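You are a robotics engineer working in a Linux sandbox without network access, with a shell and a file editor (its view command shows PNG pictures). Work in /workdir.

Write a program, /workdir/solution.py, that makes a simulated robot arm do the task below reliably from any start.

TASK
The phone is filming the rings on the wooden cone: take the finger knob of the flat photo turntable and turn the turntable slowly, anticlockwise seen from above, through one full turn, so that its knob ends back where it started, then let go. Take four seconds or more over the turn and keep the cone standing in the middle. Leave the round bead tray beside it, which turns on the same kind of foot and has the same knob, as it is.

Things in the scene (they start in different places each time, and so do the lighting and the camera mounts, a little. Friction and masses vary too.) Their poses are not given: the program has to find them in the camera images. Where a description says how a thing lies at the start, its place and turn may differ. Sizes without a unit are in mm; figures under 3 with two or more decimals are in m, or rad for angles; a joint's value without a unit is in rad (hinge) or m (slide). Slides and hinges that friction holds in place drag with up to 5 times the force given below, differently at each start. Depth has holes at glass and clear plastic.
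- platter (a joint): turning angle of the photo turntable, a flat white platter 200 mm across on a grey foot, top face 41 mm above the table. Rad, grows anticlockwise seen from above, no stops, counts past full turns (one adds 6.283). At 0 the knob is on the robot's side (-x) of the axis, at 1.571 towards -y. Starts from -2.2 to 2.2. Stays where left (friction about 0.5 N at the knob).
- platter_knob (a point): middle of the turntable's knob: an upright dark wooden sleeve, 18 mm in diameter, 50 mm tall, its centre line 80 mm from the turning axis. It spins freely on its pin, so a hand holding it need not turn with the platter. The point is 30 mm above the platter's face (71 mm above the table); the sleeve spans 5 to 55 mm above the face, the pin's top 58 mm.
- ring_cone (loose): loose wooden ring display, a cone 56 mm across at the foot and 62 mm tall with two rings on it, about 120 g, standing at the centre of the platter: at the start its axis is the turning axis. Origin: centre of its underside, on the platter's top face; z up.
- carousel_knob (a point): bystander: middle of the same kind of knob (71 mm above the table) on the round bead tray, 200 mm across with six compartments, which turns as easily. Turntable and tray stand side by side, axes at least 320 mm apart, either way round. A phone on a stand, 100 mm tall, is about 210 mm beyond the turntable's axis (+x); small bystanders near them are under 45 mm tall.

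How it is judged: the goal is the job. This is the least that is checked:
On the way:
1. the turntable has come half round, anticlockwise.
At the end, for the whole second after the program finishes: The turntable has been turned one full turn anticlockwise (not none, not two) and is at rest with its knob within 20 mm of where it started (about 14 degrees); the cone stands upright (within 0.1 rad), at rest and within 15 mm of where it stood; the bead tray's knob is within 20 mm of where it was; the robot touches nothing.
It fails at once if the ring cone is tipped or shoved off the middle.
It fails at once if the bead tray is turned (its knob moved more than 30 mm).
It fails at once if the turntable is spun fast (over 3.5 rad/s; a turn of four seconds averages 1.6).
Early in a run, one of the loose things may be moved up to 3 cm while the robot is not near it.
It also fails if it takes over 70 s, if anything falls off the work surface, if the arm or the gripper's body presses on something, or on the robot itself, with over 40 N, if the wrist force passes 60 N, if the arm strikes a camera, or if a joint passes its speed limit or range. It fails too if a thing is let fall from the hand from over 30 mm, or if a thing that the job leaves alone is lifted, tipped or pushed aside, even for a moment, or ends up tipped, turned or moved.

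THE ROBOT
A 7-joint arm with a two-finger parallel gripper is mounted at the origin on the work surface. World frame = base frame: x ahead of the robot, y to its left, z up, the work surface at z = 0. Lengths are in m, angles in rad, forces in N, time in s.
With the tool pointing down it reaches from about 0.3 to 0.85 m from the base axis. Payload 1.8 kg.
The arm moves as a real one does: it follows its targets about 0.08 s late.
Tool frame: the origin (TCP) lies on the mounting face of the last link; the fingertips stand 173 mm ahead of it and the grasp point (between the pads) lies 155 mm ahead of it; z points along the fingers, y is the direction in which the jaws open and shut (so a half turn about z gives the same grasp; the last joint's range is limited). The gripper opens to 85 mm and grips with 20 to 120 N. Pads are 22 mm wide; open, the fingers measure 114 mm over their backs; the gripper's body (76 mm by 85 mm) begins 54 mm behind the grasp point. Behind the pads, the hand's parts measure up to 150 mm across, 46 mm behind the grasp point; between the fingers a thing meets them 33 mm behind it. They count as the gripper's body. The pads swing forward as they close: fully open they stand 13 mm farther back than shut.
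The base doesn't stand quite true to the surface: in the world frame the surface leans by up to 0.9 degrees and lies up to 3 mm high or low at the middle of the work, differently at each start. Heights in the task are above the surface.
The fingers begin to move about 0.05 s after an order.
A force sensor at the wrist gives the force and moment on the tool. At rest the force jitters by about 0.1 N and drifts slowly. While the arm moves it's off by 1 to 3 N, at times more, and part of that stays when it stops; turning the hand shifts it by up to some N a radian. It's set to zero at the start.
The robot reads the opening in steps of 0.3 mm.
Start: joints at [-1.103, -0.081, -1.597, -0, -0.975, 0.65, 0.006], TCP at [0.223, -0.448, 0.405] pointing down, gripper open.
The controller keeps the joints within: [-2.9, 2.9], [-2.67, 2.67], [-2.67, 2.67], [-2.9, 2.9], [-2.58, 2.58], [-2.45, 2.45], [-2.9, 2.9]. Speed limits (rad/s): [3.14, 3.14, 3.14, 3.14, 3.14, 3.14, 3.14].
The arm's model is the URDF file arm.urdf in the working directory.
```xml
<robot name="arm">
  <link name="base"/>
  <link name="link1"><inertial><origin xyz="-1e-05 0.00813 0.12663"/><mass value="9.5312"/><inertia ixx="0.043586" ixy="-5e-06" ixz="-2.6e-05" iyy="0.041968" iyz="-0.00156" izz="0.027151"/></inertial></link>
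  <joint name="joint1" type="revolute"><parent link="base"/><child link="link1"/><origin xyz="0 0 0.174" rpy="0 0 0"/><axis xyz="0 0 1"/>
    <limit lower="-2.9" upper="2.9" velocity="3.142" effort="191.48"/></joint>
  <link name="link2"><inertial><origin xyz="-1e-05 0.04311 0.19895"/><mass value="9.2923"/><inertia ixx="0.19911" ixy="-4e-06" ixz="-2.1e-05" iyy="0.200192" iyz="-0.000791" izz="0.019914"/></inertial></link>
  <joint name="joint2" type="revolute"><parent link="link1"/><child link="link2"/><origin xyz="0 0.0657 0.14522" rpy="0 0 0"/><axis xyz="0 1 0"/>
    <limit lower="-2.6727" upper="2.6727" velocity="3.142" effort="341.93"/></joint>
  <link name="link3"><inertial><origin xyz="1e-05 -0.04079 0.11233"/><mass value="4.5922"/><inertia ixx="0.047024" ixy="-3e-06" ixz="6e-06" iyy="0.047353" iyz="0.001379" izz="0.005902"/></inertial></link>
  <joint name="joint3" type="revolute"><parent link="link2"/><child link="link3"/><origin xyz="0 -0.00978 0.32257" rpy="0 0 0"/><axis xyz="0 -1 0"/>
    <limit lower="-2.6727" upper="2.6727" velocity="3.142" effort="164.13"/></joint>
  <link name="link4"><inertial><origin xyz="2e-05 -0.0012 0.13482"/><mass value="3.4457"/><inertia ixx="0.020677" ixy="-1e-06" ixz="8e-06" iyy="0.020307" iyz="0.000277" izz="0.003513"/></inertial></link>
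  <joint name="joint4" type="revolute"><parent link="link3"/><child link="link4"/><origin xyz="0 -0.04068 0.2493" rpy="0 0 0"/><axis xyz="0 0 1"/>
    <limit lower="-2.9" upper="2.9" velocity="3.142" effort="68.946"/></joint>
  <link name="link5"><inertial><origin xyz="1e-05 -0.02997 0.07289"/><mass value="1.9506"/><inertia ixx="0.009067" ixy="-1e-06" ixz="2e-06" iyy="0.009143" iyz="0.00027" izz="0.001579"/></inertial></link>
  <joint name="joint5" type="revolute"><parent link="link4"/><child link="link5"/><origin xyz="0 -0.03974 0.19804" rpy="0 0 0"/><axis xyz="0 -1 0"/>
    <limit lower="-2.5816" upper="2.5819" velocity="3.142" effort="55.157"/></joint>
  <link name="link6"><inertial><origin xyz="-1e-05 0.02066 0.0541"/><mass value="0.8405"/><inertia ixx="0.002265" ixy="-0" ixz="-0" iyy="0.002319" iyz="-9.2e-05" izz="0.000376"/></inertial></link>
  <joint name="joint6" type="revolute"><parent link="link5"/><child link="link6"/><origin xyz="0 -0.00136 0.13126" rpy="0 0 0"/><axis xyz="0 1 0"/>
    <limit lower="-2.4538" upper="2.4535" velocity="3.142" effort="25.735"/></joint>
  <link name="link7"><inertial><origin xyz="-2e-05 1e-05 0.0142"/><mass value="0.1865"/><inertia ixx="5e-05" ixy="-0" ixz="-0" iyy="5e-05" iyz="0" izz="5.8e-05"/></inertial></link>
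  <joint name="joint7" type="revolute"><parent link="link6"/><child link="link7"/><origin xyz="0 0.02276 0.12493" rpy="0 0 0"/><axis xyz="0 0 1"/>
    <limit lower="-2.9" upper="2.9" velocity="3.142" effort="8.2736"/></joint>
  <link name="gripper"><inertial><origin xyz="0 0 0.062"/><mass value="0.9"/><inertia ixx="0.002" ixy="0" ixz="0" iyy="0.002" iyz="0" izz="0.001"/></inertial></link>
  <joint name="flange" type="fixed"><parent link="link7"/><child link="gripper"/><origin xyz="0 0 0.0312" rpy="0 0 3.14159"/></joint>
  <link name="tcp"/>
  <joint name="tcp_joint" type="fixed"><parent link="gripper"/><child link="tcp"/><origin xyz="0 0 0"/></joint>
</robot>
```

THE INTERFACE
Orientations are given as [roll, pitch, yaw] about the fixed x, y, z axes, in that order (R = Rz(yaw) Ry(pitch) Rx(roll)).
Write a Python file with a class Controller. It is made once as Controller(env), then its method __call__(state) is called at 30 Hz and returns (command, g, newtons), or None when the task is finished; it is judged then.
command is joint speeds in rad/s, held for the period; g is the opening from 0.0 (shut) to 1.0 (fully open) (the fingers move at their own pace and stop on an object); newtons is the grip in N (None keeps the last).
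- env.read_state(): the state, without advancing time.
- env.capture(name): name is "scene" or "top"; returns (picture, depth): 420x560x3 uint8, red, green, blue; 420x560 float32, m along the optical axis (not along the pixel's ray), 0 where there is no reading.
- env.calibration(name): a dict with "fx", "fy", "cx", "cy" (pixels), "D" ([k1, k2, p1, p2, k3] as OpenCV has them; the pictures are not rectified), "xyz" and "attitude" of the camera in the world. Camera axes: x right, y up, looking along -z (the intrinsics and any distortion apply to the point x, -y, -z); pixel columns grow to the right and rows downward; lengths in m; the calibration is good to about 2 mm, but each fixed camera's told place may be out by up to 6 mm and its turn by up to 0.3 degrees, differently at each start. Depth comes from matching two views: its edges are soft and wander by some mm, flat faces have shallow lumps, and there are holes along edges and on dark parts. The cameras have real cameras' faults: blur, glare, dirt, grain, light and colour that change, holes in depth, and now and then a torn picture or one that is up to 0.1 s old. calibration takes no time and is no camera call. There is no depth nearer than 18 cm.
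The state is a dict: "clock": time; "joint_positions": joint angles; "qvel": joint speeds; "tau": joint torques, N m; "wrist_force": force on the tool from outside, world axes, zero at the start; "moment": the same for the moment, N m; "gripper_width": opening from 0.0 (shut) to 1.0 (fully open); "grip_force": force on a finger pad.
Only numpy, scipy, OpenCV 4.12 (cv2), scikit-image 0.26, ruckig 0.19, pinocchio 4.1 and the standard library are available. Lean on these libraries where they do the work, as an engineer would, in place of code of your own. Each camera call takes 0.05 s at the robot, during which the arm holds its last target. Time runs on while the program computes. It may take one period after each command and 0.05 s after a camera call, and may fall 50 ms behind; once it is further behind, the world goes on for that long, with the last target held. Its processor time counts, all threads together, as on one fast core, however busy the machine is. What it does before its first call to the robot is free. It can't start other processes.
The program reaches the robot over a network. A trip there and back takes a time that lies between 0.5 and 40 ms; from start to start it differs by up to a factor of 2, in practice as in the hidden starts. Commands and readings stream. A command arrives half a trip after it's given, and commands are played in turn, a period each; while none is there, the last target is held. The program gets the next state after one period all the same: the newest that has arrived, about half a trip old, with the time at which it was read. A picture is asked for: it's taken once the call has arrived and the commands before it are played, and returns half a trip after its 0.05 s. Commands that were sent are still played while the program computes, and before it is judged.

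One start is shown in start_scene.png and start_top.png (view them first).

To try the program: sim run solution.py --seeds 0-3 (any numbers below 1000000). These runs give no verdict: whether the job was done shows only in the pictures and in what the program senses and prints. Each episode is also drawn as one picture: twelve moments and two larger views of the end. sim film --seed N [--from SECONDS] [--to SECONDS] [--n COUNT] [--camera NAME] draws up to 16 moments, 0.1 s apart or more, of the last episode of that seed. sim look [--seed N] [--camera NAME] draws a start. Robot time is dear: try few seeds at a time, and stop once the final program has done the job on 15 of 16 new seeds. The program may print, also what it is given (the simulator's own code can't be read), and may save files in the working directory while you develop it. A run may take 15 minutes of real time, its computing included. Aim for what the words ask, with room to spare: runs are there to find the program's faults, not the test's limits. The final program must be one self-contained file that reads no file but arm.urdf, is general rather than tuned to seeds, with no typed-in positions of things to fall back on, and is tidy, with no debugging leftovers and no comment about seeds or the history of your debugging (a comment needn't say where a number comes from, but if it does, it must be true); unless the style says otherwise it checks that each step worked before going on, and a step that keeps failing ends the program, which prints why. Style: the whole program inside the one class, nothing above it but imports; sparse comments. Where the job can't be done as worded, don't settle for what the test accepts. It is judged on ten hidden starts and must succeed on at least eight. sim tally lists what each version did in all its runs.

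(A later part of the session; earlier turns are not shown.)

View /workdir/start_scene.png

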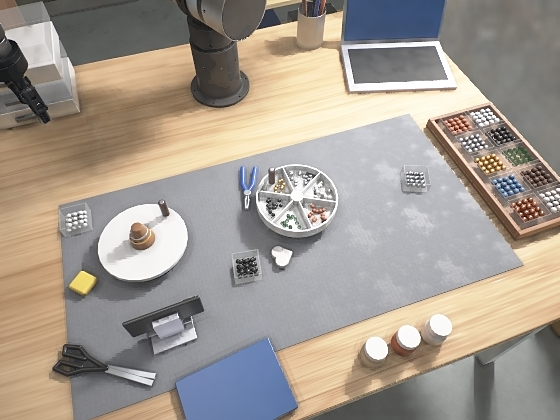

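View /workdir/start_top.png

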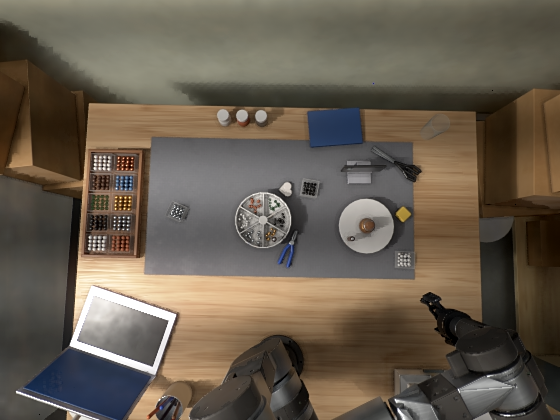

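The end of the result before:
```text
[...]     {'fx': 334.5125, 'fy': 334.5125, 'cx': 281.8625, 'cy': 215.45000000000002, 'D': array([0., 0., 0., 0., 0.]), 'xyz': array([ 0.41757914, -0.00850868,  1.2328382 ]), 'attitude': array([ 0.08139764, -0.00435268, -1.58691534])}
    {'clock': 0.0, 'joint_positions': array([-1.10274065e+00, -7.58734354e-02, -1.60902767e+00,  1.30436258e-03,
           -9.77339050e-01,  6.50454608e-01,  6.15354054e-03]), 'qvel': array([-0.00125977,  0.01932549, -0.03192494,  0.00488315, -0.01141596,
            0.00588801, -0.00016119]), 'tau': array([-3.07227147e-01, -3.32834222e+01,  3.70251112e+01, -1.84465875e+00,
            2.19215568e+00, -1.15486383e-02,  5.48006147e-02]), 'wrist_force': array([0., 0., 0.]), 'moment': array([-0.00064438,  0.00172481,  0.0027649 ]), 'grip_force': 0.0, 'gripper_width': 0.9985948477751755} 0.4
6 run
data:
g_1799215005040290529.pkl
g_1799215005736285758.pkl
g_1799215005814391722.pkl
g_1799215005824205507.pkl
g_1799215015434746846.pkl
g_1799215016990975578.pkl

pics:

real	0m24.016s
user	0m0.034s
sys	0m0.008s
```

```bash
cd /workdir; cat > v1.py <<'E'
import numpy as np, pickle, glob, cv2
from scipy.spatial.transform import Rotation as Ro
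def cloud(cal,dep):
    K=np.array([[cal['fx'],0,cal['cx']],[0,cal['fy'],cal['cy']],[0,0,1]])
    v,u=np.mgrid[:420,:560]
    n=cv2.undistortPoints(np.stack([u,v],-1).reshape(-1,1,2).astype(float),K,cal['D']).reshape(420,560,2)
    r=np.dstack([n[...,0],-n[...,1],-np.ones((420,560))])@Ro.from_euler('xyz',cal['attitude']).as_matrix().T
    return cal['xyz']+r*dep[...,None]
if __name__=='__main__':
  fs=sorted(glob.glob('data/g_*'))
  for n in ('scene','top'):
    rows=[]
    for f in fs:
        d=pickle.load(open(f,'rb'))[n]
        im,dep=d['fr'][0]
        P=cloud(d['cal'],dep)
        h=cv2.applyColorMap(np.clip((P[...,2]+.01)/.12*255,0,255).astype(np.uint8),cv2.COLORMAP_TURBO); h[dep==0]=0
        sl=(slice(110,370),slice(50,450)) if n=='scene' else (slice(130,300),slice(150,430))
        r=np.hstack([im[sl][...,::-1],h[sl]])
        rows.append(cv2.resize(r,(1000,int(1000*r.shape[0]/r.shape[1])),interpolation=cv2.INTER_CUBIC))
    cv2.imwrite(f'pics/{n}.png',np.hstack([np.vstack(rows[:3]),np.vstack(rows[3:6])]))
E
python v1.py
```

View /workdir/pics/scene.png

View /workdir/pics/top.png

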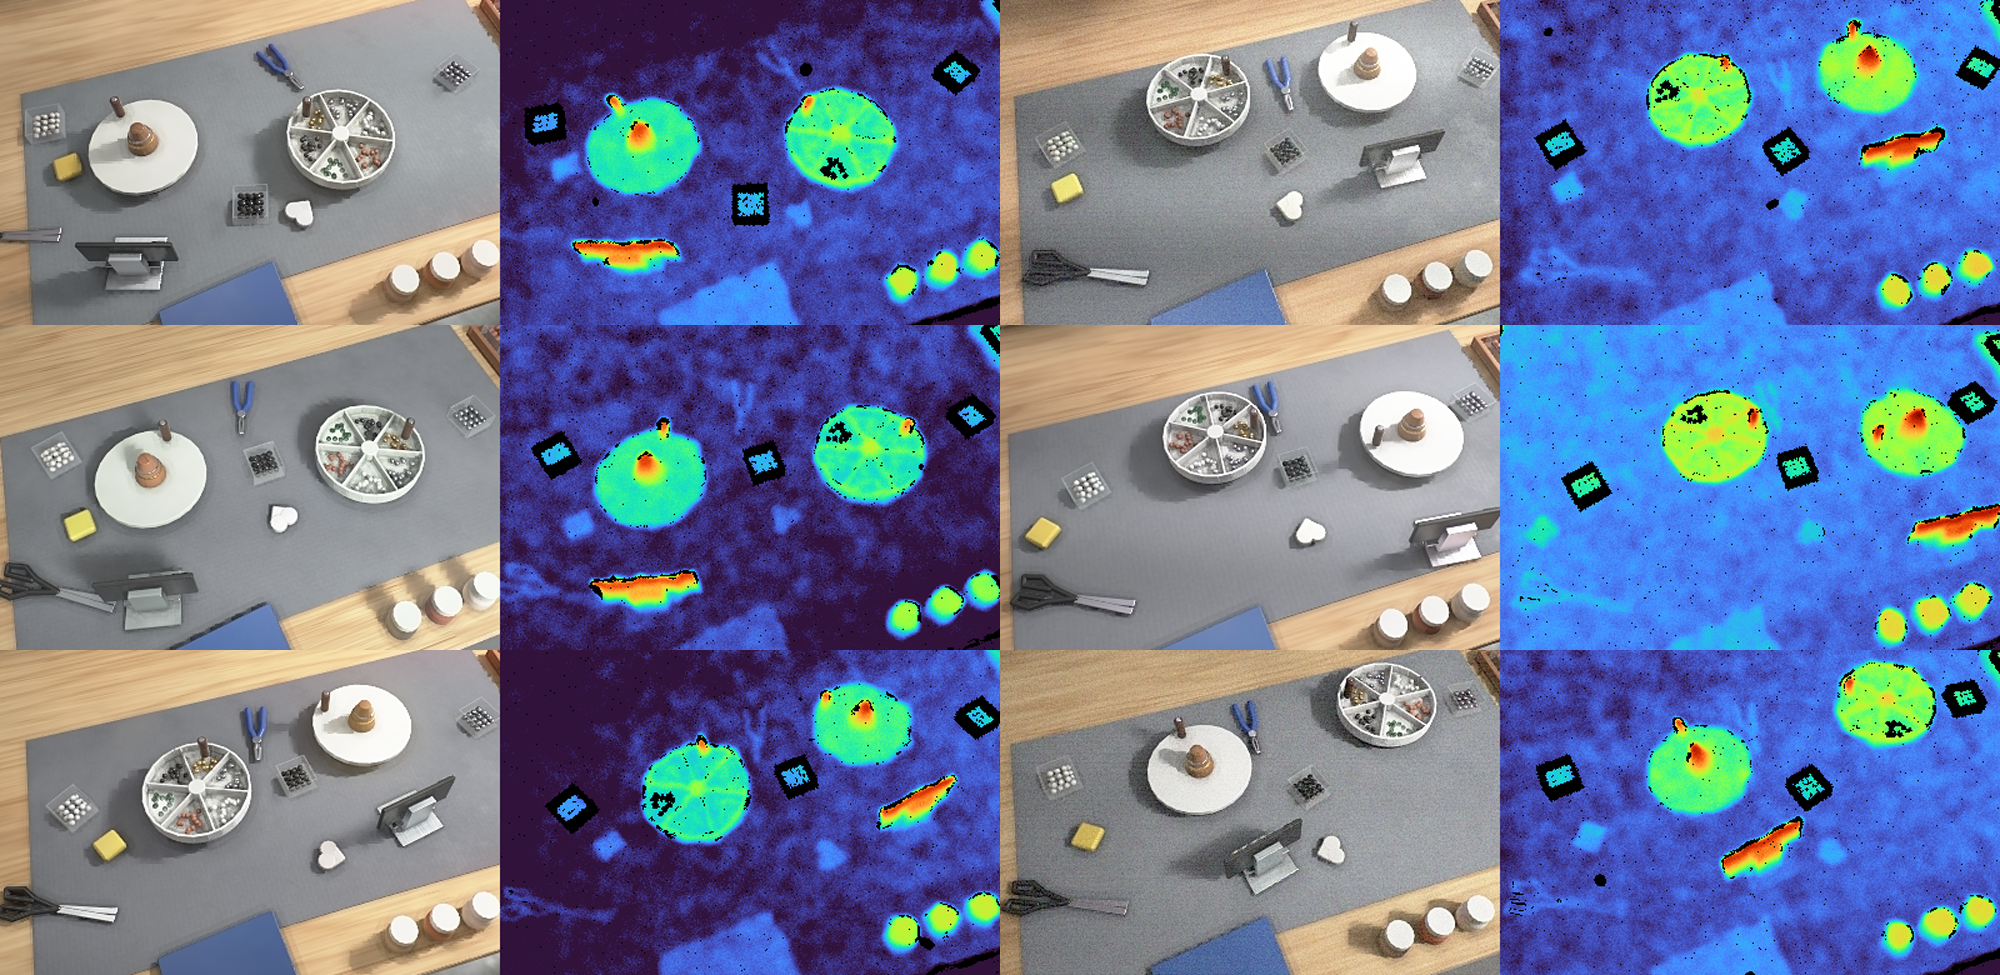

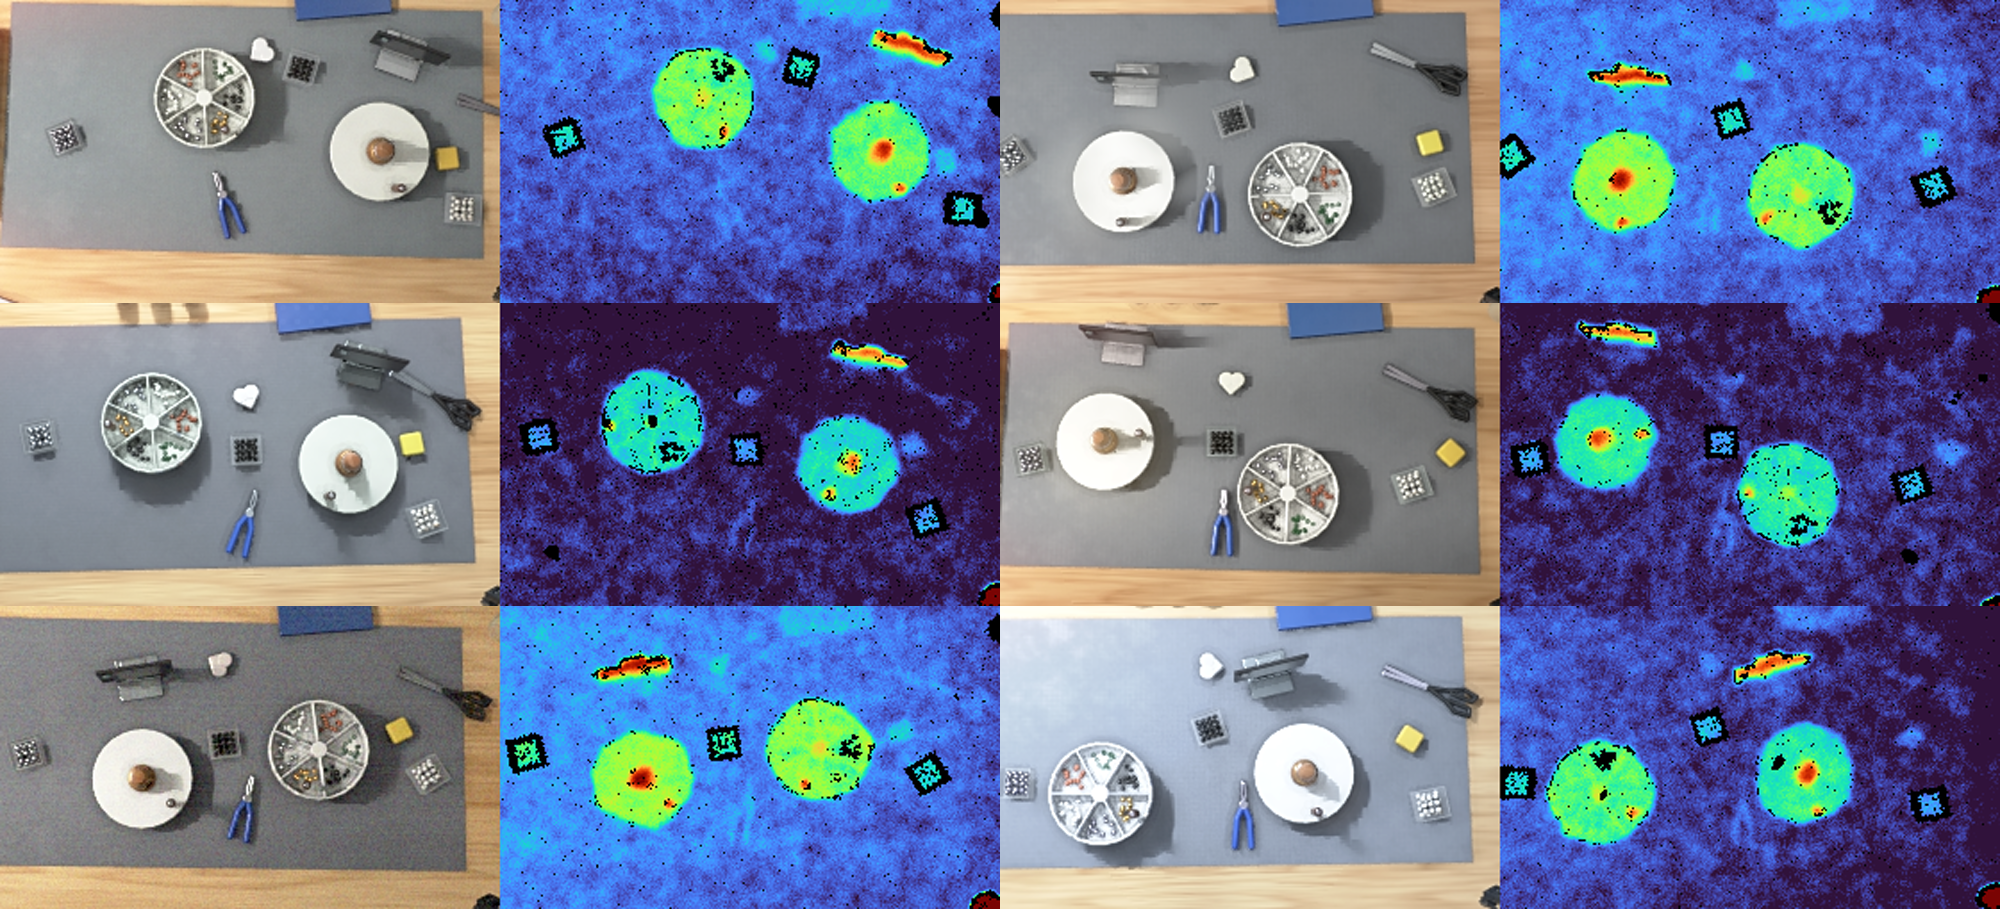

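```bash
cd /workdir; cat > vis.py <<'E'
import cv2
import numpy as np
from scipy import ndimage, optimize
from scipy.spatial.transform import Rotation
class V:
    FACE, RIM, CRANK = 0.041, 0.100, 0.080
    KNOB_R, KNOB_LOW, KNOB_TOP = 0.009, 0.046, 0.096
    def camera(self, cal, frames):
        colour = np.median([f[0] for f in frames], axis=0).astype(np.float32)
        depths = np.sort([f[1] for f in frames], axis=0)
        holes = (depths == 0).sum(axis=0)
        middle = np.minimum((holes + len(frames)) // 2, len(frames) - 1)
        return dict(
            K=np.array([[cal["fx"], 0, cal["cx"]], [0, cal["fy"], cal["cy"]], [0, 0, 1]]),
            D=np.asarray(cal["D"], float), eye=np.asarray(cal["xyz"], float),
            R=Rotation.from_euler("xyz", cal["attitude"]).as_matrix() * [1, -1, -1],
            colour=colour, grey=colour.mean(axis=2),
            depth=np.take_along_axis(depths, middle[None], 0)[0])
    @staticmethod
    def project(cam, points):
        local = (points.reshape(-1, 3) - cam["eye"]) @ cam["R"]
        uv, _ = cv2.projectPoints(local, np.zeros(3), np.zeros(3), cam["K"], cam["D"])
        return uv.reshape(points.shape[:-1] + (2,))
    def sample(self, cam, points):
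        uv = self.project(cam, points)
        return ndimage.map_coordinates(cam["grey"], [uv[..., 1], uv[..., 0]], order=1, mode="nearest")
    @staticmethod
    def ring(centre, radius, angle, z):
        x, y, z = np.broadcast_arrays(centre[0] + radius * np.cos(angle), centre[1] + radius * np.sin(angle), z)
        return np.stack([x, y, z], axis=-1)
    def cloud(self, cam):
        v, u = np.nonzero(cam["depth"])
        flat = cv2.undistortPoints(np.c_[u, v].astype(np.float32)[:, None], cam["K"], cam["D"])[:, 0]
        points = cam["eye"] + (np.c_[flat, np.ones(len(u))] * cam["depth"][v, u, None]) @ cam["R"].T
        reach = np.hypot(points[:, 0], points[:, 1])
        points = points[(points[:, 0] > 0.2) & (reach < 0.9) & (points[:, 2] > -0.04) & (points[:, 2] < 0.15)]
        basis = np.c_[points[:, :2], np.ones(len(points))]
        height = points[:, 2] - np.median(points[:, 2])
        for band in (0.015, 0.008, 0.005):
            on = np.abs(height) < band
            height = points[:, 2] - basis @ np.linalg.lstsq(basis[on], points[on, 2], rcond=None)[0]
        return np.c_[points[:, :2], height]
    def find_discs(self, cams):
        points = np.vstack([self.cloud(c) for c in cams])
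        cell = 0.005
        edges = np.arange(0.1, 1.0, cell), np.arange(-1.0, 1.0, cell)
        def count(p): return np.histogram2d(p[:, 0], p[:, 1], edges)[0]
        seen = count(points)
        raised = count(points[(points[:, 2] > 0.025)]) / np.maximum(seen, 1)
        r = cell * np.hypot(*np.mgrid[-26:27, -26:27])
        inside, outside = r < self.RIM - cell, (r > self.RIM + cell) & (r < 0.13)
        def share(k):
            k=k.astype(float)
            return cv2.filter2D(raised, -1, k) / np.maximum(cv2.filter2D((seen > 0) * 1.0, -1, k), 0.6 * k.sum())
        score = share(inside) - share(outside)
        discs=[]
        for _ in range(4):
            i, j = np.unravel_index(score.argmax(), score.shape)
            c = np.array([edges[0][i], edges[1][j]]) + cell / 2
            near = points[np.linalg.norm(points[:, :2] - c, axis=1) < 0.045, 2]
            g=[self.sample(cam,self.ring(c,np.array([[.05],[.06],[.07],[.085]]),np.linspace(0,2*np.pi,90),self.FACE)) for cam in cams]
            rough=[np.median(np.abs(np.diff(x,axis=1)))/np.median(x) for x in g]
            discs.append((c, score[i, j], np.percentile(near,95) if len(near) else 0,rough))
            score[max(i-40,0):i+41, max(j-40,0):j+41] = -1
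        return discs
    def fit_rim(self, cam, centre):
        angle = np.linspace(0, 2 * np.pi, 120, endpoint=False)
        for span in (0.022, 0.008):
            radii = self.RIM + np.arange(-span, span, 0.0005)
            profile = self.sample(cam, self.ring(centre, radii, angle[:, None], self.FACE))
            fall = -ndimage.gaussian_filter1d(profile, 2, axis=1, order=1, mode="nearest")
            edge = self.ring(centre, radii[fall.argmax(axis=1)], angle, 0)[:, :2]
            fit = optimize.least_squares(lambda p: np.linalg.norm(edge - p[:2], axis=1) - p[2], [*centre, self.RIM], loss="cauchy", f_scale=0.001)
            centre = fit.x[:2]
        return fit.x, np.mean(np.abs(fit.fun) < 0.002), edge, fit.fun
    def knob_scores(self, cam, centre, angles):
        axis = self.ring(centre, self.CRANK, angles[:, None], np.linspace(self.KNOB_LOW + 0.004, self.KNOB_TOP - 0.004, 8))
        sight = axis - cam["eye"]
        side = np.cross(sight, [0, 0, 1]); side /= np.linalg.norm(side, axis=-1, keepdims=True)
        def strip(o): return np.mean([self.sample(cam, axis + k * self.KNOB_R * side) for k in o], axis=0)
        body = strip([-0.7, -0.35, 0, 0.35, 0.7])
        flank = (strip([-1.7, -1.3]) + strip([1.3, 1.7])) / 2
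        return (flank - body).mean(axis=1)
E
cat > t1.py <<'E'
import pickle,glob,numpy as np,cv2,time
from vis import V
np.set_printoptions(precision=4,suppress=True,linewidth=170)
v=V(); rows=[]
for f in sorted(glob.glob('data/g_*')):
    d=pickle.load(open(f,'rb')); t=time.time()
    cams=[v.camera(d[n]['cal'],d[n]['fr'][:3]) for n in ('scene','top')]
    ds=v.find_discs(cams)
    for x in ds[:3]: print('   ',x[0],round(x[1],2),round(x[2],3),np.array(x[3]))
    c=max(ds[:2],key=lambda x:x[2])[0]; tiles=[]
    for cam in cams:
        p,inl,edge,res=v.fit_rim(cam,c)
        an=np.radians(np.arange(0,360,.5)); s=v.knob_scores(cam,p,an); k=s.argmax()
        far=np.abs((an-an[k]+np.pi)%(2*np.pi)-np.pi)>.35
        print(p,round(inl,2),np.degrees(an[k]),round(s[k]),round(s[far].max()))
        uv=v.project(cam,np.r_[p[:2],.05]); h=55 if cam is cams[0] else 36; S=440/(2*h)
        M=np.array([[S,0,220-S*uv[0]],[0,S,220-S*uv[1]]])
        im=cv2.warpAffine(cam['colour'],M,(440,440),flags=cv2.INTER_CUBIC).clip(0,255).astype(np.uint8)[...,::-1].copy()
        def dots(P,col):
            for q in v.project(cam,P).reshape(-1,2): cv2.circle(im,tuple(np.round(M@np.r_[q,1]).astype(int)),1,col,-1)
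        dots(np.c_[edge,np.full(len(edge),.041)],(0,0,255))
        kk=v.ring(p,.08,an[k],0)
        for z in (.046,.096): dots(v.ring(kk,.009,np.linspace(0,6.28,14),z),(0,255,0))
        tiles.append(im)
    rows.append(np.hstack(tiles)); print(time.time()-t)
cv2.imwrite('pics/z.png',np.hstack([np.vstack(rows[:3]),np.vstack(rows[3:6])]))
E
python t1.py
```

View /workdir/pics/z.png

```text
    [ 0.5125 -0.2825] 0.97 0.091 [0.0034 0.0029]
    [0.6125 0.0825] 0.93 0.055 [0.1573 0.1575]
    [0.4775 0.6075] 0.51 0.036 [0.1711 0.1717]
[ 0.5198 -0.2762  0.0985] 0.86 203.0 66 1
[ 0.5153 -0.2804  0.0997] 0.99 200.5 83 23
0.2921438217163086
    [ 0.5025 -0.2425] 0.98 0.091 [0.0033 0.0021]
    [0.5925 0.1675] 0.9 0.055 [0.1463 0.1181]
    [0.6325 0.5875] 0.48 0.036 [0.1141 0.1386]
[ 0.5118 -0.2411  0.0998] 0.76 146.5 52 2
[ 0.502  -0.2304  0.0994] 1.0 144.5 64 7
0.3517136573791504
    [0.4725 0.1775] 0.91 0.091 [0.0013 0.0052]
    [ 0.5375 -0.1825] 0.89 0.055 [0.1379 0.1247]
    [0.4725 0.6175] 0.55 0.035 [0.1703 0.1694]
[0.4785 0.1759 0.0998] 0.9 234.50000000000003 121 41
[0.4863 0.1716 0.1004] 1.0 230.99999999999997 115 33
0.3479616641998291
    [0.4625 0.2075] 0.92 0.092 [0.0017 0.0018]
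    [ 0.4325 -0.1425] 0.9 0.056 [0.1623 0.1303]
    [0.4675 0.6175] 0.49 0.037 [0.1772 0.1307]
[0.4573 0.2095 0.1013] 0.98 184.5 101 14
[0.4733 0.2068 0.1002] 1.0 185.0 134 13
0.3257334232330322
    [0.5525 0.2775] 0.97 0.091 [0.0009 0.0008]
    [ 0.4475 -0.1025] 0.91 0.055 [0.1489 0.1331]
    [0.4725 0.6175] 0.58 0.035 [0.1632 0.1829]
[0.5501 0.2747 0.1006] 0.98 277.5 112 12
[0.5587 0.2747 0.0995] 1.0 276.5 66 8
0.3131415843963623
    [ 0.4825 -0.1525] 0.98 0.094 [0.0081 0.0007]
    [0.4425 0.2575] 0.91 0.057 [0.1505 0.1007]
    [0.4725 0.6175] 0.51 0.035 [0.1665 0.1289]
[ 0.4879 -0.1556  0.0997] 0.82 194.0 70 5
[ 0.4848 -0.1502  0.0994] 1.0 191.5 106 18
0.3265573978424072
```

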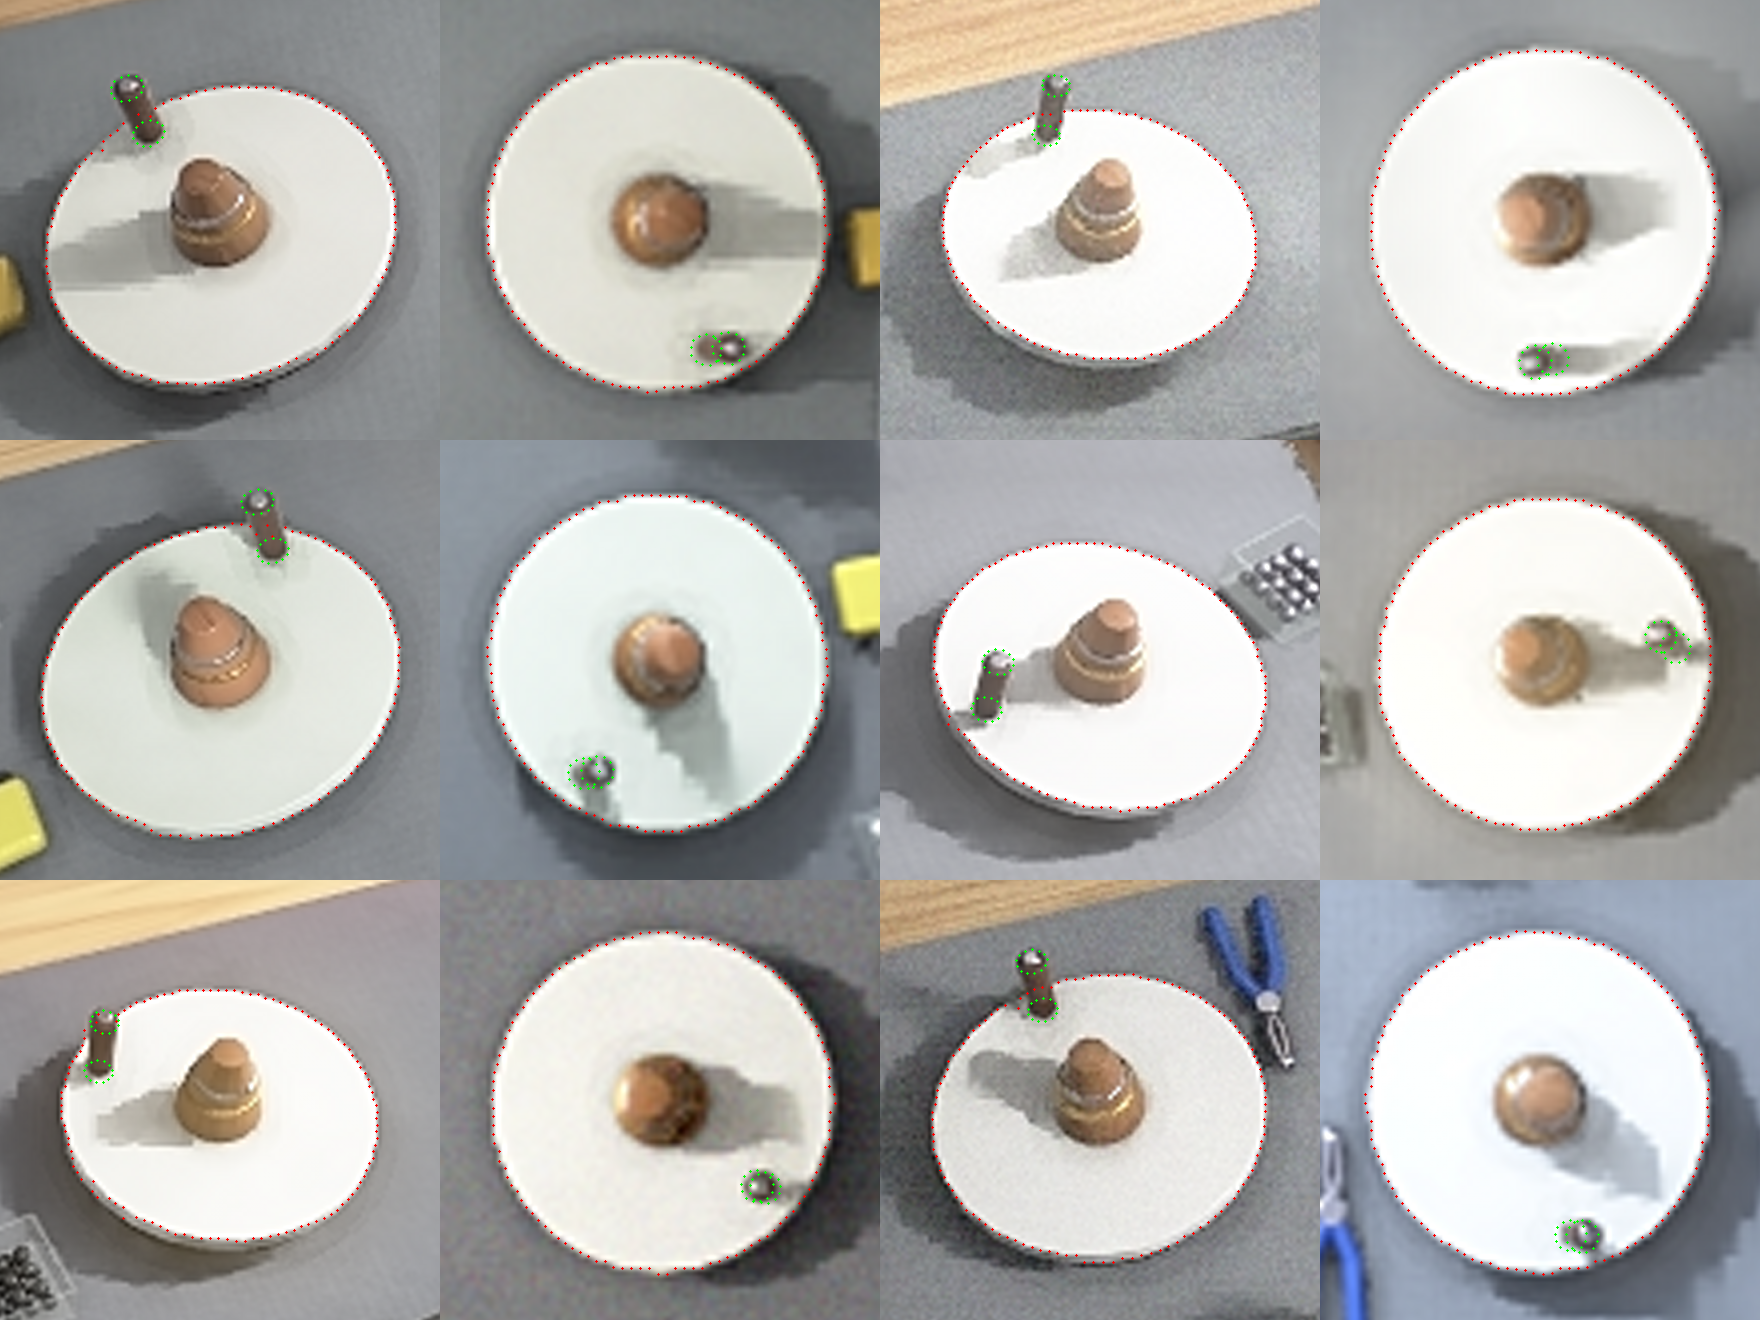

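```bash
cd /workdir; cat > t2.py <<'E'
import pickle,glob,numpy as np,cv2,time
from vis import V
np.set_printoptions(precision=1,suppress=True,linewidth=200)
v=V(); rows=[]
for f in sorted(glob.glob('data/g_*')):
    d=pickle.load(open(f,'rb')); t=time.time()
    cams=[v.camera(d[n]['cal'],d[n]['fr'][:3]) for n in ('scene','top')]
    ds=v.find_discs(cams)
    c=max(ds[:2],key=lambda x:x[2])[0]
    for cam in cams:
        p,inl,edge,res=v.fit_rim(cam,c)
        print(v.project(cam,np.r_[p[:2],.041]),np.median(res.reshape(24,5),1)*1e3)
    print([ [round(float(np.abs(a[0].astype(float)-d[n]['fr'][0][0]).mean()),1) for a in d[n]['fr']] for n in ('scene','top')])
E
python t2.py
```

```text
[164.7 224.7] [-1.3  3.2  2.6  2.1  1.1  0.5 -0.  -0.  -0.5 -0.1 -0.6 -0.1 -0.1 -1.1 -0.6 -0.   0.5  0.5  0.6  0.6 -0.4 -0.4 -1.3 -1.8]
[362.1 214.4] [-1.2 -0.2 -0.2 -0.2  0.3 -0.2  0.3  0.8  0.3  0.3 -0.2 -0.2 -1.7 -0.2 -0.2 -0.2 -0.2  0.3 -0.7  0.3  0.3  0.3  0.3 -0.7]
[[0.0, 2.8, 2.8, 1.0], [0.0, 2.1, 2.1, 3.4]]
[170.7 229.8] [ 4.4  4.   3.   1.5  0.6 -0.8 -1.2 -0.7 -0.6 -0.1 -0.5  0.5  1.   1.   0.5 -0.1 -0.1 -0.7 -0.8 -0.8 -0.4  0.   3.5  4. ]
[344.6 219.6] [-0.4  0.1  0.1  0.1  0.6  0.6 -0.4 -0.4 -0.4  0.1 -0.4  0.1  0.6 -0.4  0.1  0.1  0.1  0.1  0.6 -0.4  0.1  0.1  0.1 -0.4]
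[[0.0, 3.5, 3.2, 2.5], [0.0, 0.7, 0.6, 0.5]]
[338.9 167.2] [-0.3  1.7  0.7 -0.3 -0.7 -0.2 -0.2  0.8  0.3  0.3 -0.2 -0.7 -0.2 -0.7  1.3 -0.8  0.2  0.2  2.2  4.7  0.2 -0.4 -0.9 -0.3]
[229.2 226.2] [ 0.6  0.1  0.1  0.1  0.1  0.1 -0.4  0.6  0.1  0.1  0.1 -0.9 -0.4  0.1  0.1  0.6  0.1 -0.4  0.1  0.1 -0.4  0.1 -0.4 -0.4]
[[0.0, 2.5, 1.9, 1.6], [0.0, 7.0, 7.3, 6.8]]
[343.2 165. ] [-0.3 -0.3  0.2 -0.3 -0.3 -0.3  0.7  0.2  0.7  1.2 -0.2 -0.2  0.3 -0.7 -1.2 -0.2  0.3  0.8  0.8  0.3  0.3  0.3 -0.3 -0.3]
[218.6 231.2] [-0.7  0.3  0.3 -0.2  0.3 -0.2 -0.2 -0.2  0.3  0.3 -0.2 -0.2 -0.2 -0.2 -0.2  0.3  0.3 -0.7 -0.2  0.3 -0.2 -0.2 -0.2 -0.7]
[[0.0, 13.2, 11.2, 8.5], [0.0, 4.4, 4.4, 4.3]]
[378.4 193.9] [ 1.   1.  -0.1 -0.1 -0.6 -0.2 -0.7 -0.2  0.3  0.8  0.8  0.8  0.3  0.4 -0.1 -0.1 -0.  -0.5  0.  -0.4 -0.4  0.1  0.5  0.5]
[208.3 207.1] [-0.5  0.   0.   0.5  0.  -0.5 -1.  -0.   0.5 -0.  -0.   0.4  0.4 -0.1 -0.1 -0.1  0.4  0.4 -0.1 -0.  -0.   0.5 -0.  -0.5]
[[0.0, 6.3, 4.8, 2.2], [0.0, 5.2, 3.9, 1.8]]
[209.8 202.8] [ 3.7  2.7  2.2  1.2 -0.8 -0.8 -0.2 -0.2 -0.2  0.3  0.4  0.4  0.4  0.4 -0.1 -0.1 -0.1 -0.2 -0.2  0.3 -0.2 -0.7 -0.3  4.2]
[319.8 223.2] [ 0.2  0.2  0.2  0.2 -0.3 -0.4  0.6  0.1  0.1 -0.5  0.  -0.5 -0.   0.5  0.   0.   0.1  0.1  0.1  0.1 -0.4  0.2  0.2  0.2]
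[[0.0, 8.8, 8.5, 8.4], [0.0, 0.3, 0.3, 2.6]]
```

```bash
cd /workdir; cat > solution.py <<'E'
import cv2
import numpy as np
import pinocchio as pin
import ruckig
from scipy import ndimage, optimize
from scipy.spatial.transform import Rotation


class Controller:
    """Finds the turntable, centres on its knob by touch and cranks it once round, yielding to its bearing."""

    DT = 1 / 30
    FACE, RIM, CRANK = 0.041, 0.100, 0.080
    KNOB_RADIUS, KNOB_LOW, KNOB_TOP = 0.009, 0.046, 0.096
    TOOL, STROKE = 0.155, 0.085
    GRASP_Z, HOVER_Z = 0.084, 0.190
    GAP, GRIP = 0.046, 25.0
    GIVE = 0.0004  # m/s per N
    TURN_SPEED = 0.45  # rad/s
    FORCE_LIMIT = 30.0
    UP = np.array([0.0, 0.0, 1.0])

    class Failed(Exception):
        pass

    def __init__(self, env):
        self.env = env
        self.model = pin.buildModelFromUrdf("arm.urdf")
        self.data = self.model.createData()
        self.tcp = self.model.getFrameId("tcp")
        self.state = env.read_state()
        self.home = np.array(self.state["joint_positions"], float)
        self.q = self.home.copy()
        self.point, self.attitude = self.pose(self.q)
        self.gap = self.STROKE
        self.tare = np.zeros(6)
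        self.steps = self.job()

    def __call__(self, state):
        self.state = state
        try:
            target = next(self.steps)
        except StopIteration:
            return None
        speed = np.clip((target - self.q) / self.DT, -2.0, 2.0)
        self.q = self.q + speed * self.DT
        return speed, self.gap / self.STROKE, self.GRIP

    # ---- The job: generators that yield one joint target per period ----

    def job(self):
        try:
            yield from self.wait(0.3)
            first = view = yield from self.look()
            remaining = 2 * np.pi
            offset = np.zeros(2)
            for _ in range(3):
                offset, held = yield from self.take_knob(view, offset)
                if held:
                    yield from self.turn(view["angle"], remaining)
                    remaining = 0.0
                yield from self.withdraw()
                yield from self.move_joints(self.home)
                view = yield from self.look()
                cone_shift = np.linalg.norm(view["cone"] - first["cone"])
                error = self.wrap(view["angle"] - first["angle"])
                remaining = (2 * np.pi if remaining > np.pi else 0.0) - error
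                if abs(remaining) * self.CRANK < 0.007:
                    print(f"Turned once round: knob {1000 * self.CRANK * error:+.1f} mm from its start, "
                          f"cone {1000 * cone_shift:.1f} mm from where it stood.")
                    return
                if self.state["clock"] > (32 if remaining > np.pi else 46):
                    break
            raise self.Failed(f"the turntable is still {remaining:.2f} rad from its goal")
        except self.Failed as reason:
            print(f"Stopped: {reason}.")
            yield from self.withdraw()

    def take_knob(self, view, offset):
        """Grips with the jaws along the radius, so that closing them does not turn the platter.

        The offset is the cameras' error in x and y; it is returned as corrected by touch."""
        radial, tangent = self.axes(view["angle"])
        knob = view["centre"] + self.CRANK * radial[:2]
        yield from self.move_joints(self.hover_posture(knob + offset, radial), self.GAP)
        yield from self.zero_force()
        yield from self.move_line(np.r_[knob + offset, self.GRASP_Z], 0.06, guard=8.0)
        for _ in range(3):
            yield from self.zero_force()
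            push = yield from self.pinch(radial, tangent)
            if not self.holding():
                print("The knob slid off the pads' edge.")
                return self.point[:2] - knob - 0.012 * np.sign(push) * tangent[:2], False
            aside = yield from self.feel_offset(radial)
            if abs(aside) < 0.005:
                return self.point[:2] - knob, True
            yield from self.open_jaws()
            yield from self.move_line(self.point + np.clip(aside, -0.012, 0.012) * tangent, 0.03, guard=8.0)
        raise self.Failed("the knob could not be centred on the pads")

    def pinch(self, radial, tangent):
        """Closes slowly while the hand gives way; returns the impulse felt along the tangent."""
        push = 0.0
        for _ in range(int(8 / self.DT)):
            wrench = self.wrench(self.FORCE_LIMIT)
            force = wrench[:3] @ radial
            push += wrench[:3] @ tangent * self.DT
            self.gap -= 0.014 * self.DT * np.clip(1 - abs(force) / 8.0, 0, 1)
            yield self.reach(self.point + self.GIVE * force * self.DT * radial)
            if self.gap < 0.012:
                break
        if self.holding():
            self.gap = 0.0
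            yield from self.lean(radial, 0.0, 0.5)
        return push

    def feel_offset(self, radial):
        """Leans out and in; moment over force is how far the knob sits along the tangent from mid-pad."""
        outward = yield from self.lean(radial, -5.0, 0.7)
        inward = yield from self.lean(radial, 5.0, 0.9)
        yield from self.lean(radial, 0.0, 0.5)
        change = inward - outward
        if change[:3] @ radial < 2.0:
            raise self.Failed("the thing in the hand does not resist like the turntable's knob")
        return -change[5] / (change[:3] @ radial)

    def lean(self, direction, force, seconds):
        felt = []
        for _ in range(int(seconds / self.DT)):
            felt.append(self.wrench(self.FORCE_LIMIT))
            yield self.reach(self.point + self.GIVE * (felt[-1][:3] @ direction - force) * self.DT * direction)
        return np.mean(felt[-6:], axis=0)

    def turn(self, start, sweep):
        """The hand keeps its heading; radius and height follow the wrist force."""
        centre = self.point - self.CRANK * self.axes(start)[0]
        radius = self.CRANK
        for angle, in self.profile([start], [start + sweep], self.TURN_SPEED, 0.4, 1.0):
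            if not self.holding():
                raise self.Failed("the knob slipped out of the hand during the turn")
            radial = self.axes(angle)[0]
            force = self.wrench(self.FORCE_LIMIT)[:3]
            radius += self.GIVE * (force @ radial) * self.DT
            centre[2] += self.GIVE * force[2] * self.DT
            if abs(radius - self.CRANK) > 0.02 or abs(centre[2] - self.GRASP_Z) > 0.008:
                raise self.Failed("the knob does not follow the turntable's circle")
            yield self.reach(centre + radius * radial)
        yield from self.lean(self.axes(start + sweep)[0], 0.0, 0.5)

    def open_jaws(self):
        self.gap = min(self.width(), self.GAP)
        while self.gap < self.GAP:
            self.gap = min(self.gap + 0.04 * self.DT, self.GAP)
            yield self.q
        yield from self.wait(0.3)
        if self.width() < self.GAP - 0.008:
            print("The jaws are slow to open.")
            yield from self.wait(1.0)

    def withdraw(self):
        if self.point[2] < self.HOVER_Z - 0.001:
            yield from self.open_jaws()
            yield from self.move_line(np.r_[self.point[:2], self.HOVER_Z], 0.12)

    # ---- Sensing ----

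    def width(self):
        return self.state["gripper_width"] * self.STROKE

    def holding(self):
        return abs(self.width() - 2 * self.KNOB_RADIUS) < 0.003

    def wrench(self, limit=np.inf):
        wrench = np.r_[self.state["wrist_force"], self.state["moment"]] - self.tare
        if np.linalg.norm(wrench[:3]) > limit:
            raise self.Failed(f"unexpected wrist force of {np.linalg.norm(wrench[:3]):.0f} N")
        return wrench

    def zero_force(self):
        yield from self.wait(0.25)
        felt = []
        for _ in range(6):
            yield self.q
            felt.append(self.wrench())
        self.tare = self.tare + np.mean(felt, axis=0)

    # ---- Motion ----

    @staticmethod
    def wrap(angle):
        return (angle + np.pi) % (2 * np.pi) - np.pi

    @staticmethod
    def axes(angle):
        c, s = np.cos(angle), np.sin(angle)
        return np.array([c, s, 0.0]), np.array([-s, c, 0.0])

    def pose(self, q):
        pin.framesForwardKinematics(self.model, self.data, q)
        frame = self.data.oMf[self.tcp]
        return frame.translation + self.TOOL * frame.rotation[:, 2], frame.rotation.copy()

    def solve(self, q, point, attitude):
        goal = pin.SE3(attitude, point - self.TOOL * attitude[:, 2])
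        for _ in range(100):
            pin.framesForwardKinematics(self.model, self.data, q)
            error = pin.log6(self.data.oMf[self.tcp].actInv(goal)).vector
            if np.linalg.norm(error) < 1e-6:
                return q
            jacobian = pin.computeFrameJacobian(self.model, self.data, q, self.tcp, pin.LOCAL)
            step = jacobian.T @ np.linalg.solve(jacobian @ jacobian.T + 1e-5 * np.eye(6), error)
            q = q + step * min(1.0, 0.2 / np.abs(step).max())
        raise self.Failed("the knob is out of reach")

    def hover_posture(self, xy, jaw_axis):
        guess = self.home.copy()
        home_point = self.pose(guess)[0]
        guess[0] += np.arctan2(xy[1], xy[0]) - np.arctan2(home_point[1], home_point[0])
        jaws = self.pose(guess)[1][:, 1]
        if jaws @ jaw_axis < 0:
            jaw_axis = -jaw_axis
        guess[6] -= np.arctan2(np.cross(jaws, jaw_axis)[2], jaws @ jaw_axis)
        attitude = np.column_stack([np.cross(jaw_axis, -self.UP), jaw_axis, -self.UP])
        return self.solve(guess, np.r_[xy, self.HOVER_Z], attitude)

    def profile(self, start, goal, speed, acceleration, jerk):
        n = len(start)
        request, path = ruckig.InputParameter(n), ruckig.Trajectory(n)
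        request.current_position, request.target_position = list(start), list(goal)
        request.max_velocity, request.max_acceleration, request.max_jerk = [speed] * n, [acceleration] * n, [jerk] * n
        request.synchronization = ruckig.Synchronization.Phase
        ruckig.Ruckig(n).calculate(request, path)
        for t in np.arange(self.DT, path.duration + self.DT, self.DT):
            yield np.array(path.at_time(min(t, path.duration))[0])

    def reach(self, point):
        self.point = point
        return self.solve(self.q, point, self.attitude)

    def move_joints(self, goal, gap=None):
        self.gap = gap or self.gap
        yield from self.profile(self.q, goal, 0.9, 1.8, 8.0)
        self.point, self.attitude = self.pose(goal)

    def move_line(self, goal, speed, guard=np.inf):
        for point in self.profile(self.point, goal, speed, 0.25, 2.0):
            self.wrench(guard)
            yield self.reach(point)

    def wait(self, seconds):
        for _ in range(round(seconds / self.DT)):
            yield self.q

    # ---- Vision ----

    def look(self):
        """Returns the turning axis, the knob's bearing from it and the cone's place on the platter."""
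        for _ in range(3):
            yield from self.wait(0.2)
            try:
                return self.locate([self.photograph(name) for name in ("scene", "top")])
            except self.Failed as reason:
                failure = reason
        raise failure

    def locate(self, cams):
        rough = self.find_platter(cams)
        centres = [self.fit_rim(cam, rough) for cam in cams]
        if np.linalg.norm(centres[0] - centres[1]) > 0.035:
            raise self.Failed("the cameras disagree on where the turntable is")
        angles = np.radians(np.arange(0, 360, 0.5))
        contrast = sum(self.knob_contrast(cam, centre, angles) for cam, centre in zip(cams, centres))
        contrast = ndimage.gaussian_filter1d(contrast, 2, mode="wrap")
        angle = angles[contrast.argmax()]
        if contrast.max() < max(0.15, 1.5 * contrast[np.abs(self.wrap(angles - angle)) > 0.4].max()):
            raise self.Failed("the turntable's knob cannot be made out")
        return dict(centre=np.mean(centres, axis=0), angle=angle, cone=self.find_cone(cams[1], centres[1]))

    def photograph(self, name):
        pictures, depths = zip(*[self.env.capture(name) for _ in range(3)])
        cal = self.env.calibration(name)
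        colour = np.sort(pictures, axis=0)[1].astype(np.float32)
        return dict(
            K=np.array([[cal["fx"], 0, cal["cx"]], [0, cal["fy"], cal["cy"]], [0, 0, 1]]),
            D=np.asarray(cal["D"], float),
            eye=np.asarray(cal["xyz"], float),
            R=Rotation.from_euler("xyz", cal["attitude"]).as_matrix() * [1, -1, -1],
            grey=colour.mean(axis=2),
            warmth=(colour[..., 0] - colour[..., 2]) / (colour[..., 0] + colour[..., 2] + 1),
            depth=np.sort(depths, axis=0)[1])

    @staticmethod
    def ring(centre, radius, angle, z):
        x, y = centre[0] + radius * np.cos(angle), centre[1] + radius * np.sin(angle)
        return np.stack(np.broadcast_arrays(x, y, z), axis=-1)

    @staticmethod
    def sample(cam, points, layer="grey"):
        local = (points.reshape(-1, 3) - cam["eye"]) @ cam["R"]
        pixels = cv2.projectPoints(local, np.zeros(3), np.zeros(3), cam["K"], cam["D"])[0][:, 0]
        values = ndimage.map_coordinates(cam[layer], pixels[:, ::-1].T, order=1, mode="nearest")
        return values.reshape(points.shape[:-1])

    @staticmethod
    def relief(cam):
        """Points within the arm's reach as x, y and height above the table's fitted plane."""
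        v, u = np.nonzero(cam["depth"])
        rays = cv2.undistortPoints(np.c_[u, v].astype(np.float32)[:, None], cam["K"], cam["D"])[:, 0]
        points = cam["eye"] + (np.c_[rays, np.ones(len(u))] * cam["depth"][v, u, None]) @ cam["R"].T
        x, y, z = points.T
        points = points[(x > 0.2) & (np.hypot(x, y) < 0.9) & (z > -0.04) & (z < 0.15)]
        basis = np.c_[points[:, :2], np.ones(len(points))]
        height = points[:, 2] - np.median(points[:, 2])
        for band in (0.015, 0.008, 0.005):
            table = np.abs(height) < band
            height = points[:, 2] - basis @ np.linalg.lstsq(basis[table], points[table, 2], rcond=None)[0]
        return np.c_[points[:, :2], height]

    def find_platter(self, cams):
        """Of the raised 200 mm discs, the one with a plain face and something tall in the middle."""
        points = np.vstack([self.relief(cam) for cam in cams])
        cell = 0.005
        edges = np.arange(0.1, 1.0, cell), np.arange(-1.0, 1.0, cell)
        seen = np.histogram2d(*points[:, :2].T, edges)[0]
        raised = np.histogram2d(*points[points[:, 2] > 0.025, :2].T, edges)[0] / np.maximum(seen, 1)
        distance = cell * np.hypot(*np.mgrid[-26:27, -26:27])

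        def share(mask):
            kernel = mask / mask.sum()
            return cv2.filter2D(raised, -1, kernel) / np.maximum(cv2.filter2D(np.sign(seen), -1, kernel), 0.6)

        score = share(distance < self.RIM - cell) - share((distance > self.RIM + cell) & (distance < 0.13))
        while score.max() > 0.65:
            i, j = np.unravel_index(score.argmax(), score.shape)
            score[max(i - 30, 0):i + 31, max(j - 30, 0):j + 31] = 0
            centre = np.array([edges[0][i], edges[1][j]]) + cell / 2
            middle = points[np.linalg.norm(points[:, :2] - centre, axis=1) < 0.045, 2]
            face = self.ring(centre, np.linspace(0.05, 0.085, 4)[:, None], np.linspace(0, 2 * np.pi, 90), self.FACE)
            greys = [self.sample(cam, face) for cam in cams]
            texture = min(np.median(np.abs(np.diff(grey))) / np.median(grey) for grey in greys)
            if texture < 0.04 and np.mean(middle > 0.068) > 0.03:
                return centre
        raise self.Failed("no turntable with a cone on it is in view")

    def fit_rim(self, cam, centre):
        angles = np.linspace(0, 2 * np.pi, 120, endpoint=False)
        sight = cam["eye"] - np.r_[centre, self.FACE]
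        # Where the camera sees the platter's side wall, the face's edge is ambiguous.
        angles = angles[sight[0] * np.cos(angles) + sight[1] * np.sin(angles) < 0.35 * sight[2]]
        for span in (0.022, 0.008):
            radii = self.RIM + np.arange(-span, span, 0.0005)
            greys = self.sample(cam, self.ring(centre, radii, angles[:, None], self.FACE))
            slope = ndimage.gaussian_filter1d(greys, 2, axis=1, order=1, mode="nearest")
            edge = self.ring(centre, radii[slope.argmin(axis=1)], angles, 0.0)[:, :2]
            fit = optimize.least_squares(lambda p: np.linalg.norm(edge - p[:2], axis=1) - p[2],
                                         [*centre, self.RIM], loss="cauchy", f_scale=0.001)
            centre = fit.x[:2]
        if np.mean(np.abs(fit.fun) < 0.002) < 0.6 or abs(fit.x[2] - self.RIM) > 0.005:
            raise self.Failed("the platter's rim cannot be made out")
        return centre

    def knob_contrast(self, cam, centre, angles):
        """How much darker than its flanks an upright sleeve would be at each bearing."""
        heights = np.linspace(self.KNOB_LOW + 0.004, self.KNOB_TOP - 0.004, 6)
        axis = self.ring(centre, self.CRANK, angles[:, None], heights)
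        side = np.cross(axis - cam["eye"], self.UP)
        side *= self.KNOB_RADIUS / np.linalg.norm(side, axis=-1, keepdims=True)
        body, flanks = (np.mean([self.sample(cam, axis + k * side) for k in steps], axis=(0, 2))
                        for steps in ((-0.6, 0.0, 0.6), (-1.5, 1.5)))
        return (flanks - body) / np.median(body)

    def find_cone(self, cam, centre):
        grid = np.mgrid[-0.06:0.061:0.002, -0.06:0.061:0.002].reshape(2, -1).T
        grid = grid[np.linalg.norm(grid, axis=1) < 0.06]
        warmth = self.sample(cam, np.c_[centre + grid, np.full(len(grid), self.FACE + 0.01)], "warmth")
        wood = warmth > (np.median(warmth) + np.percentile(warmth, 90)) / 2
        return grid[wood].mean(axis=0)
E
cat > mkdev.sh <<'E'
#!/bin/bash
# dev wrapper: logs every period
cat solution.py > dev.py
cat >> dev.py <<'P'

import pickle, time
Base=Controller
class Controller(Base):
    INJECT=(0,0)
    def __init__(s,env):
        super().__init__(env); s.log=[]; s.cams=[]
    def phase(s):
        g=s.steps; n=[]
        while g is not None and hasattr(g,'gi_code'): n.append(g.gi_code.co_name); g=g.gi_yieldfrom
        return '/'.join(n[1:])
    def locate(s,cams):
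        s.cams.append(cams); v=super().locate(cams)
        r,t=s.axes(v['angle'])
        if len(s.cams)==1: s.inj=(s.INJECT[0]*r+s.INJECT[1]*t)[:2]
        v['centre']=v['centre']+s.inj
        print('t=%.1f'%s.state['clock'],'view',v['centre'].round(4),round(np.degrees(v['angle']),1),(v['cone']*1e3).round(1)); return v
    def feel_offset(s,r):
        a=yield from super().feel_offset(r); print(' aside %.1f width %.1f'%(a*1e3,s.width()*1e3)); return a
    def take_knob(s,v,o):
        a=yield from super().take_knob(v,o); print(' offset',(a[0]*1e3).round(1),a[1]); return a
    def __call__(s,st):
        r=super().__call__(st)
        s.log.append(dict(st,q=s.q.copy(),pt=s.point.copy(),pm=s.pose(st['joint_positions'])[0],w=s.wrench(),gap=s.gap,ph=s.phase()))
        if r is None:
            fn='data/l_%d.pkl'%time.time_ns(); pickle.dump((s.log,s.cams),open(fn,'wb'))
            for k in ('pinch','turn'):
                F=[np.linalg.norm(l['w'][:3]) for l in s.log if k in l['ph']]
                if F: print(' %s: %.1fs maxF %.1f'%(k,len(F)/30,max(F)),end='')
            print(' ',fn)
        return r
P
[ -n "$1" ] && sed -i "s/INJECT=(0,0)/INJECT=($1)/" dev.py
exit 0
E
chmod +x mkdev.sh; ./mkdev.sh
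cat > t3.py <<'E'
import pickle,glob,numpy as np,time
from solution import Controller
np.set_printoptions(precision=4,suppress=True,linewidth=170)
class Env:
    def __init__(s,d): s.d=d; s.i=0
    def read_state(s): return s.d['state']
    def calibration(s,n): return s.d[n]['cal']
    def capture(s,n): s.i+=1; return s.d[n]['fr'][s.i%4]
for f in sorted(glob.glob('data/g_*')):
    c=Controller(Env(pickle.load(open(f,'rb')))); t=time.time()
    cams=[c.photograph(n) for n in ('scene','top')]; print(c.locate(cams),time.time()-t)
    r=c.find_platter(cams); an=np.radians(np.arange(0,360,.5))
    for cam in cams:
        p=c.fit_rim(cam,r); k=c.knob_contrast(cam,p,an); print('   ',p,np.degrees(an[k.argmax()]),k.max())
Q=[];zmin=1
for x in (.4,.5,.65):
  for y in (-.35,0,.35):
    for a in np.arange(0,6.28,.5):
      r=c.axes(a)[0]; q=c.hover_posture(np.r_[x,y]+.08*r[:2],r); att=c.pose(q)[1]
      zmin=min(zmin,*[c.pose(p)[0][2] for p in c.profile(c.home,q,.9,1.8,8)])
      for b in np.arange(0,6.3,.2):
        q=c.solve(q,np.r_[x,y,.084]+.08*c.axes(a+b)[0],att); Q.append(q)
print(np.min(Q,0),np.max(Q,0),zmin)
E
python t3.py
```

```text
{'centre': array([ 0.5177, -0.2784]), 'angle': np.float64(3.5342917352885173), 'cone': array([-0.0007,  0.0009])} 0.21270298957824707
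    [ 0.5202 -0.2763] 203.5 0.34376523
    [ 0.5153 -0.2804] 199.5 0.40481788
{'centre': array([ 0.5064, -0.2358]), 'angle': np.float64(2.530727415391778), 'cone': array([-0.0001,  0.0021])} 0.1889040470123291
    [ 0.5107 -0.2412] 148.5 0.219555
    [ 0.502  -0.2304] 144.5 0.27515087
{'centre': array([0.4824, 0.1738]), 'angle': np.float64(4.040437218366873), 'cone': array([-0.0008, -0.0029])} 0.1838843822479248
    [0.4786 0.1759] 236.00000000000003 0.5860086
    [0.4862 0.1717] 230.5 0.5042747
{'centre': array([0.4652, 0.2083]), 'angle': np.float64(3.2288591161895095), 'cone': array([-0.0001, -0.0033])} 0.1802527904510498
    [0.4571 0.2098] 185.0 0.44729313
    [0.4733 0.2068] 184.5 0.5481504
{'centre': array([0.5544, 0.2746]), 'angle': np.float64(4.843288674284264), 'cone': array([-0.0007, -0.0036])} 0.18478846549987793
    [0.55   0.2746] 278.0 0.50337404
    [0.5587 0.2747] 276.5 0.2702767
{'centre': array([ 0.4861, -0.153 ]), 'angle': np.float64(3.3772121026090276), 'cone': array([-0.0007,  0.0013])} 0.1900959014892578
    [ 0.4874 -0.1558] 193.5 0.31676602
    [ 0.4848 -0.1501] 191.0 0.42045677
[-0.8639 -0.5256 -2.2732 -0.     -1.0948  0.2975 -1.6659] [ 0.8758  0.9637 -0.6793  0.     -0.5393  0.9579  1.78  ] 0.18999974320007695
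```

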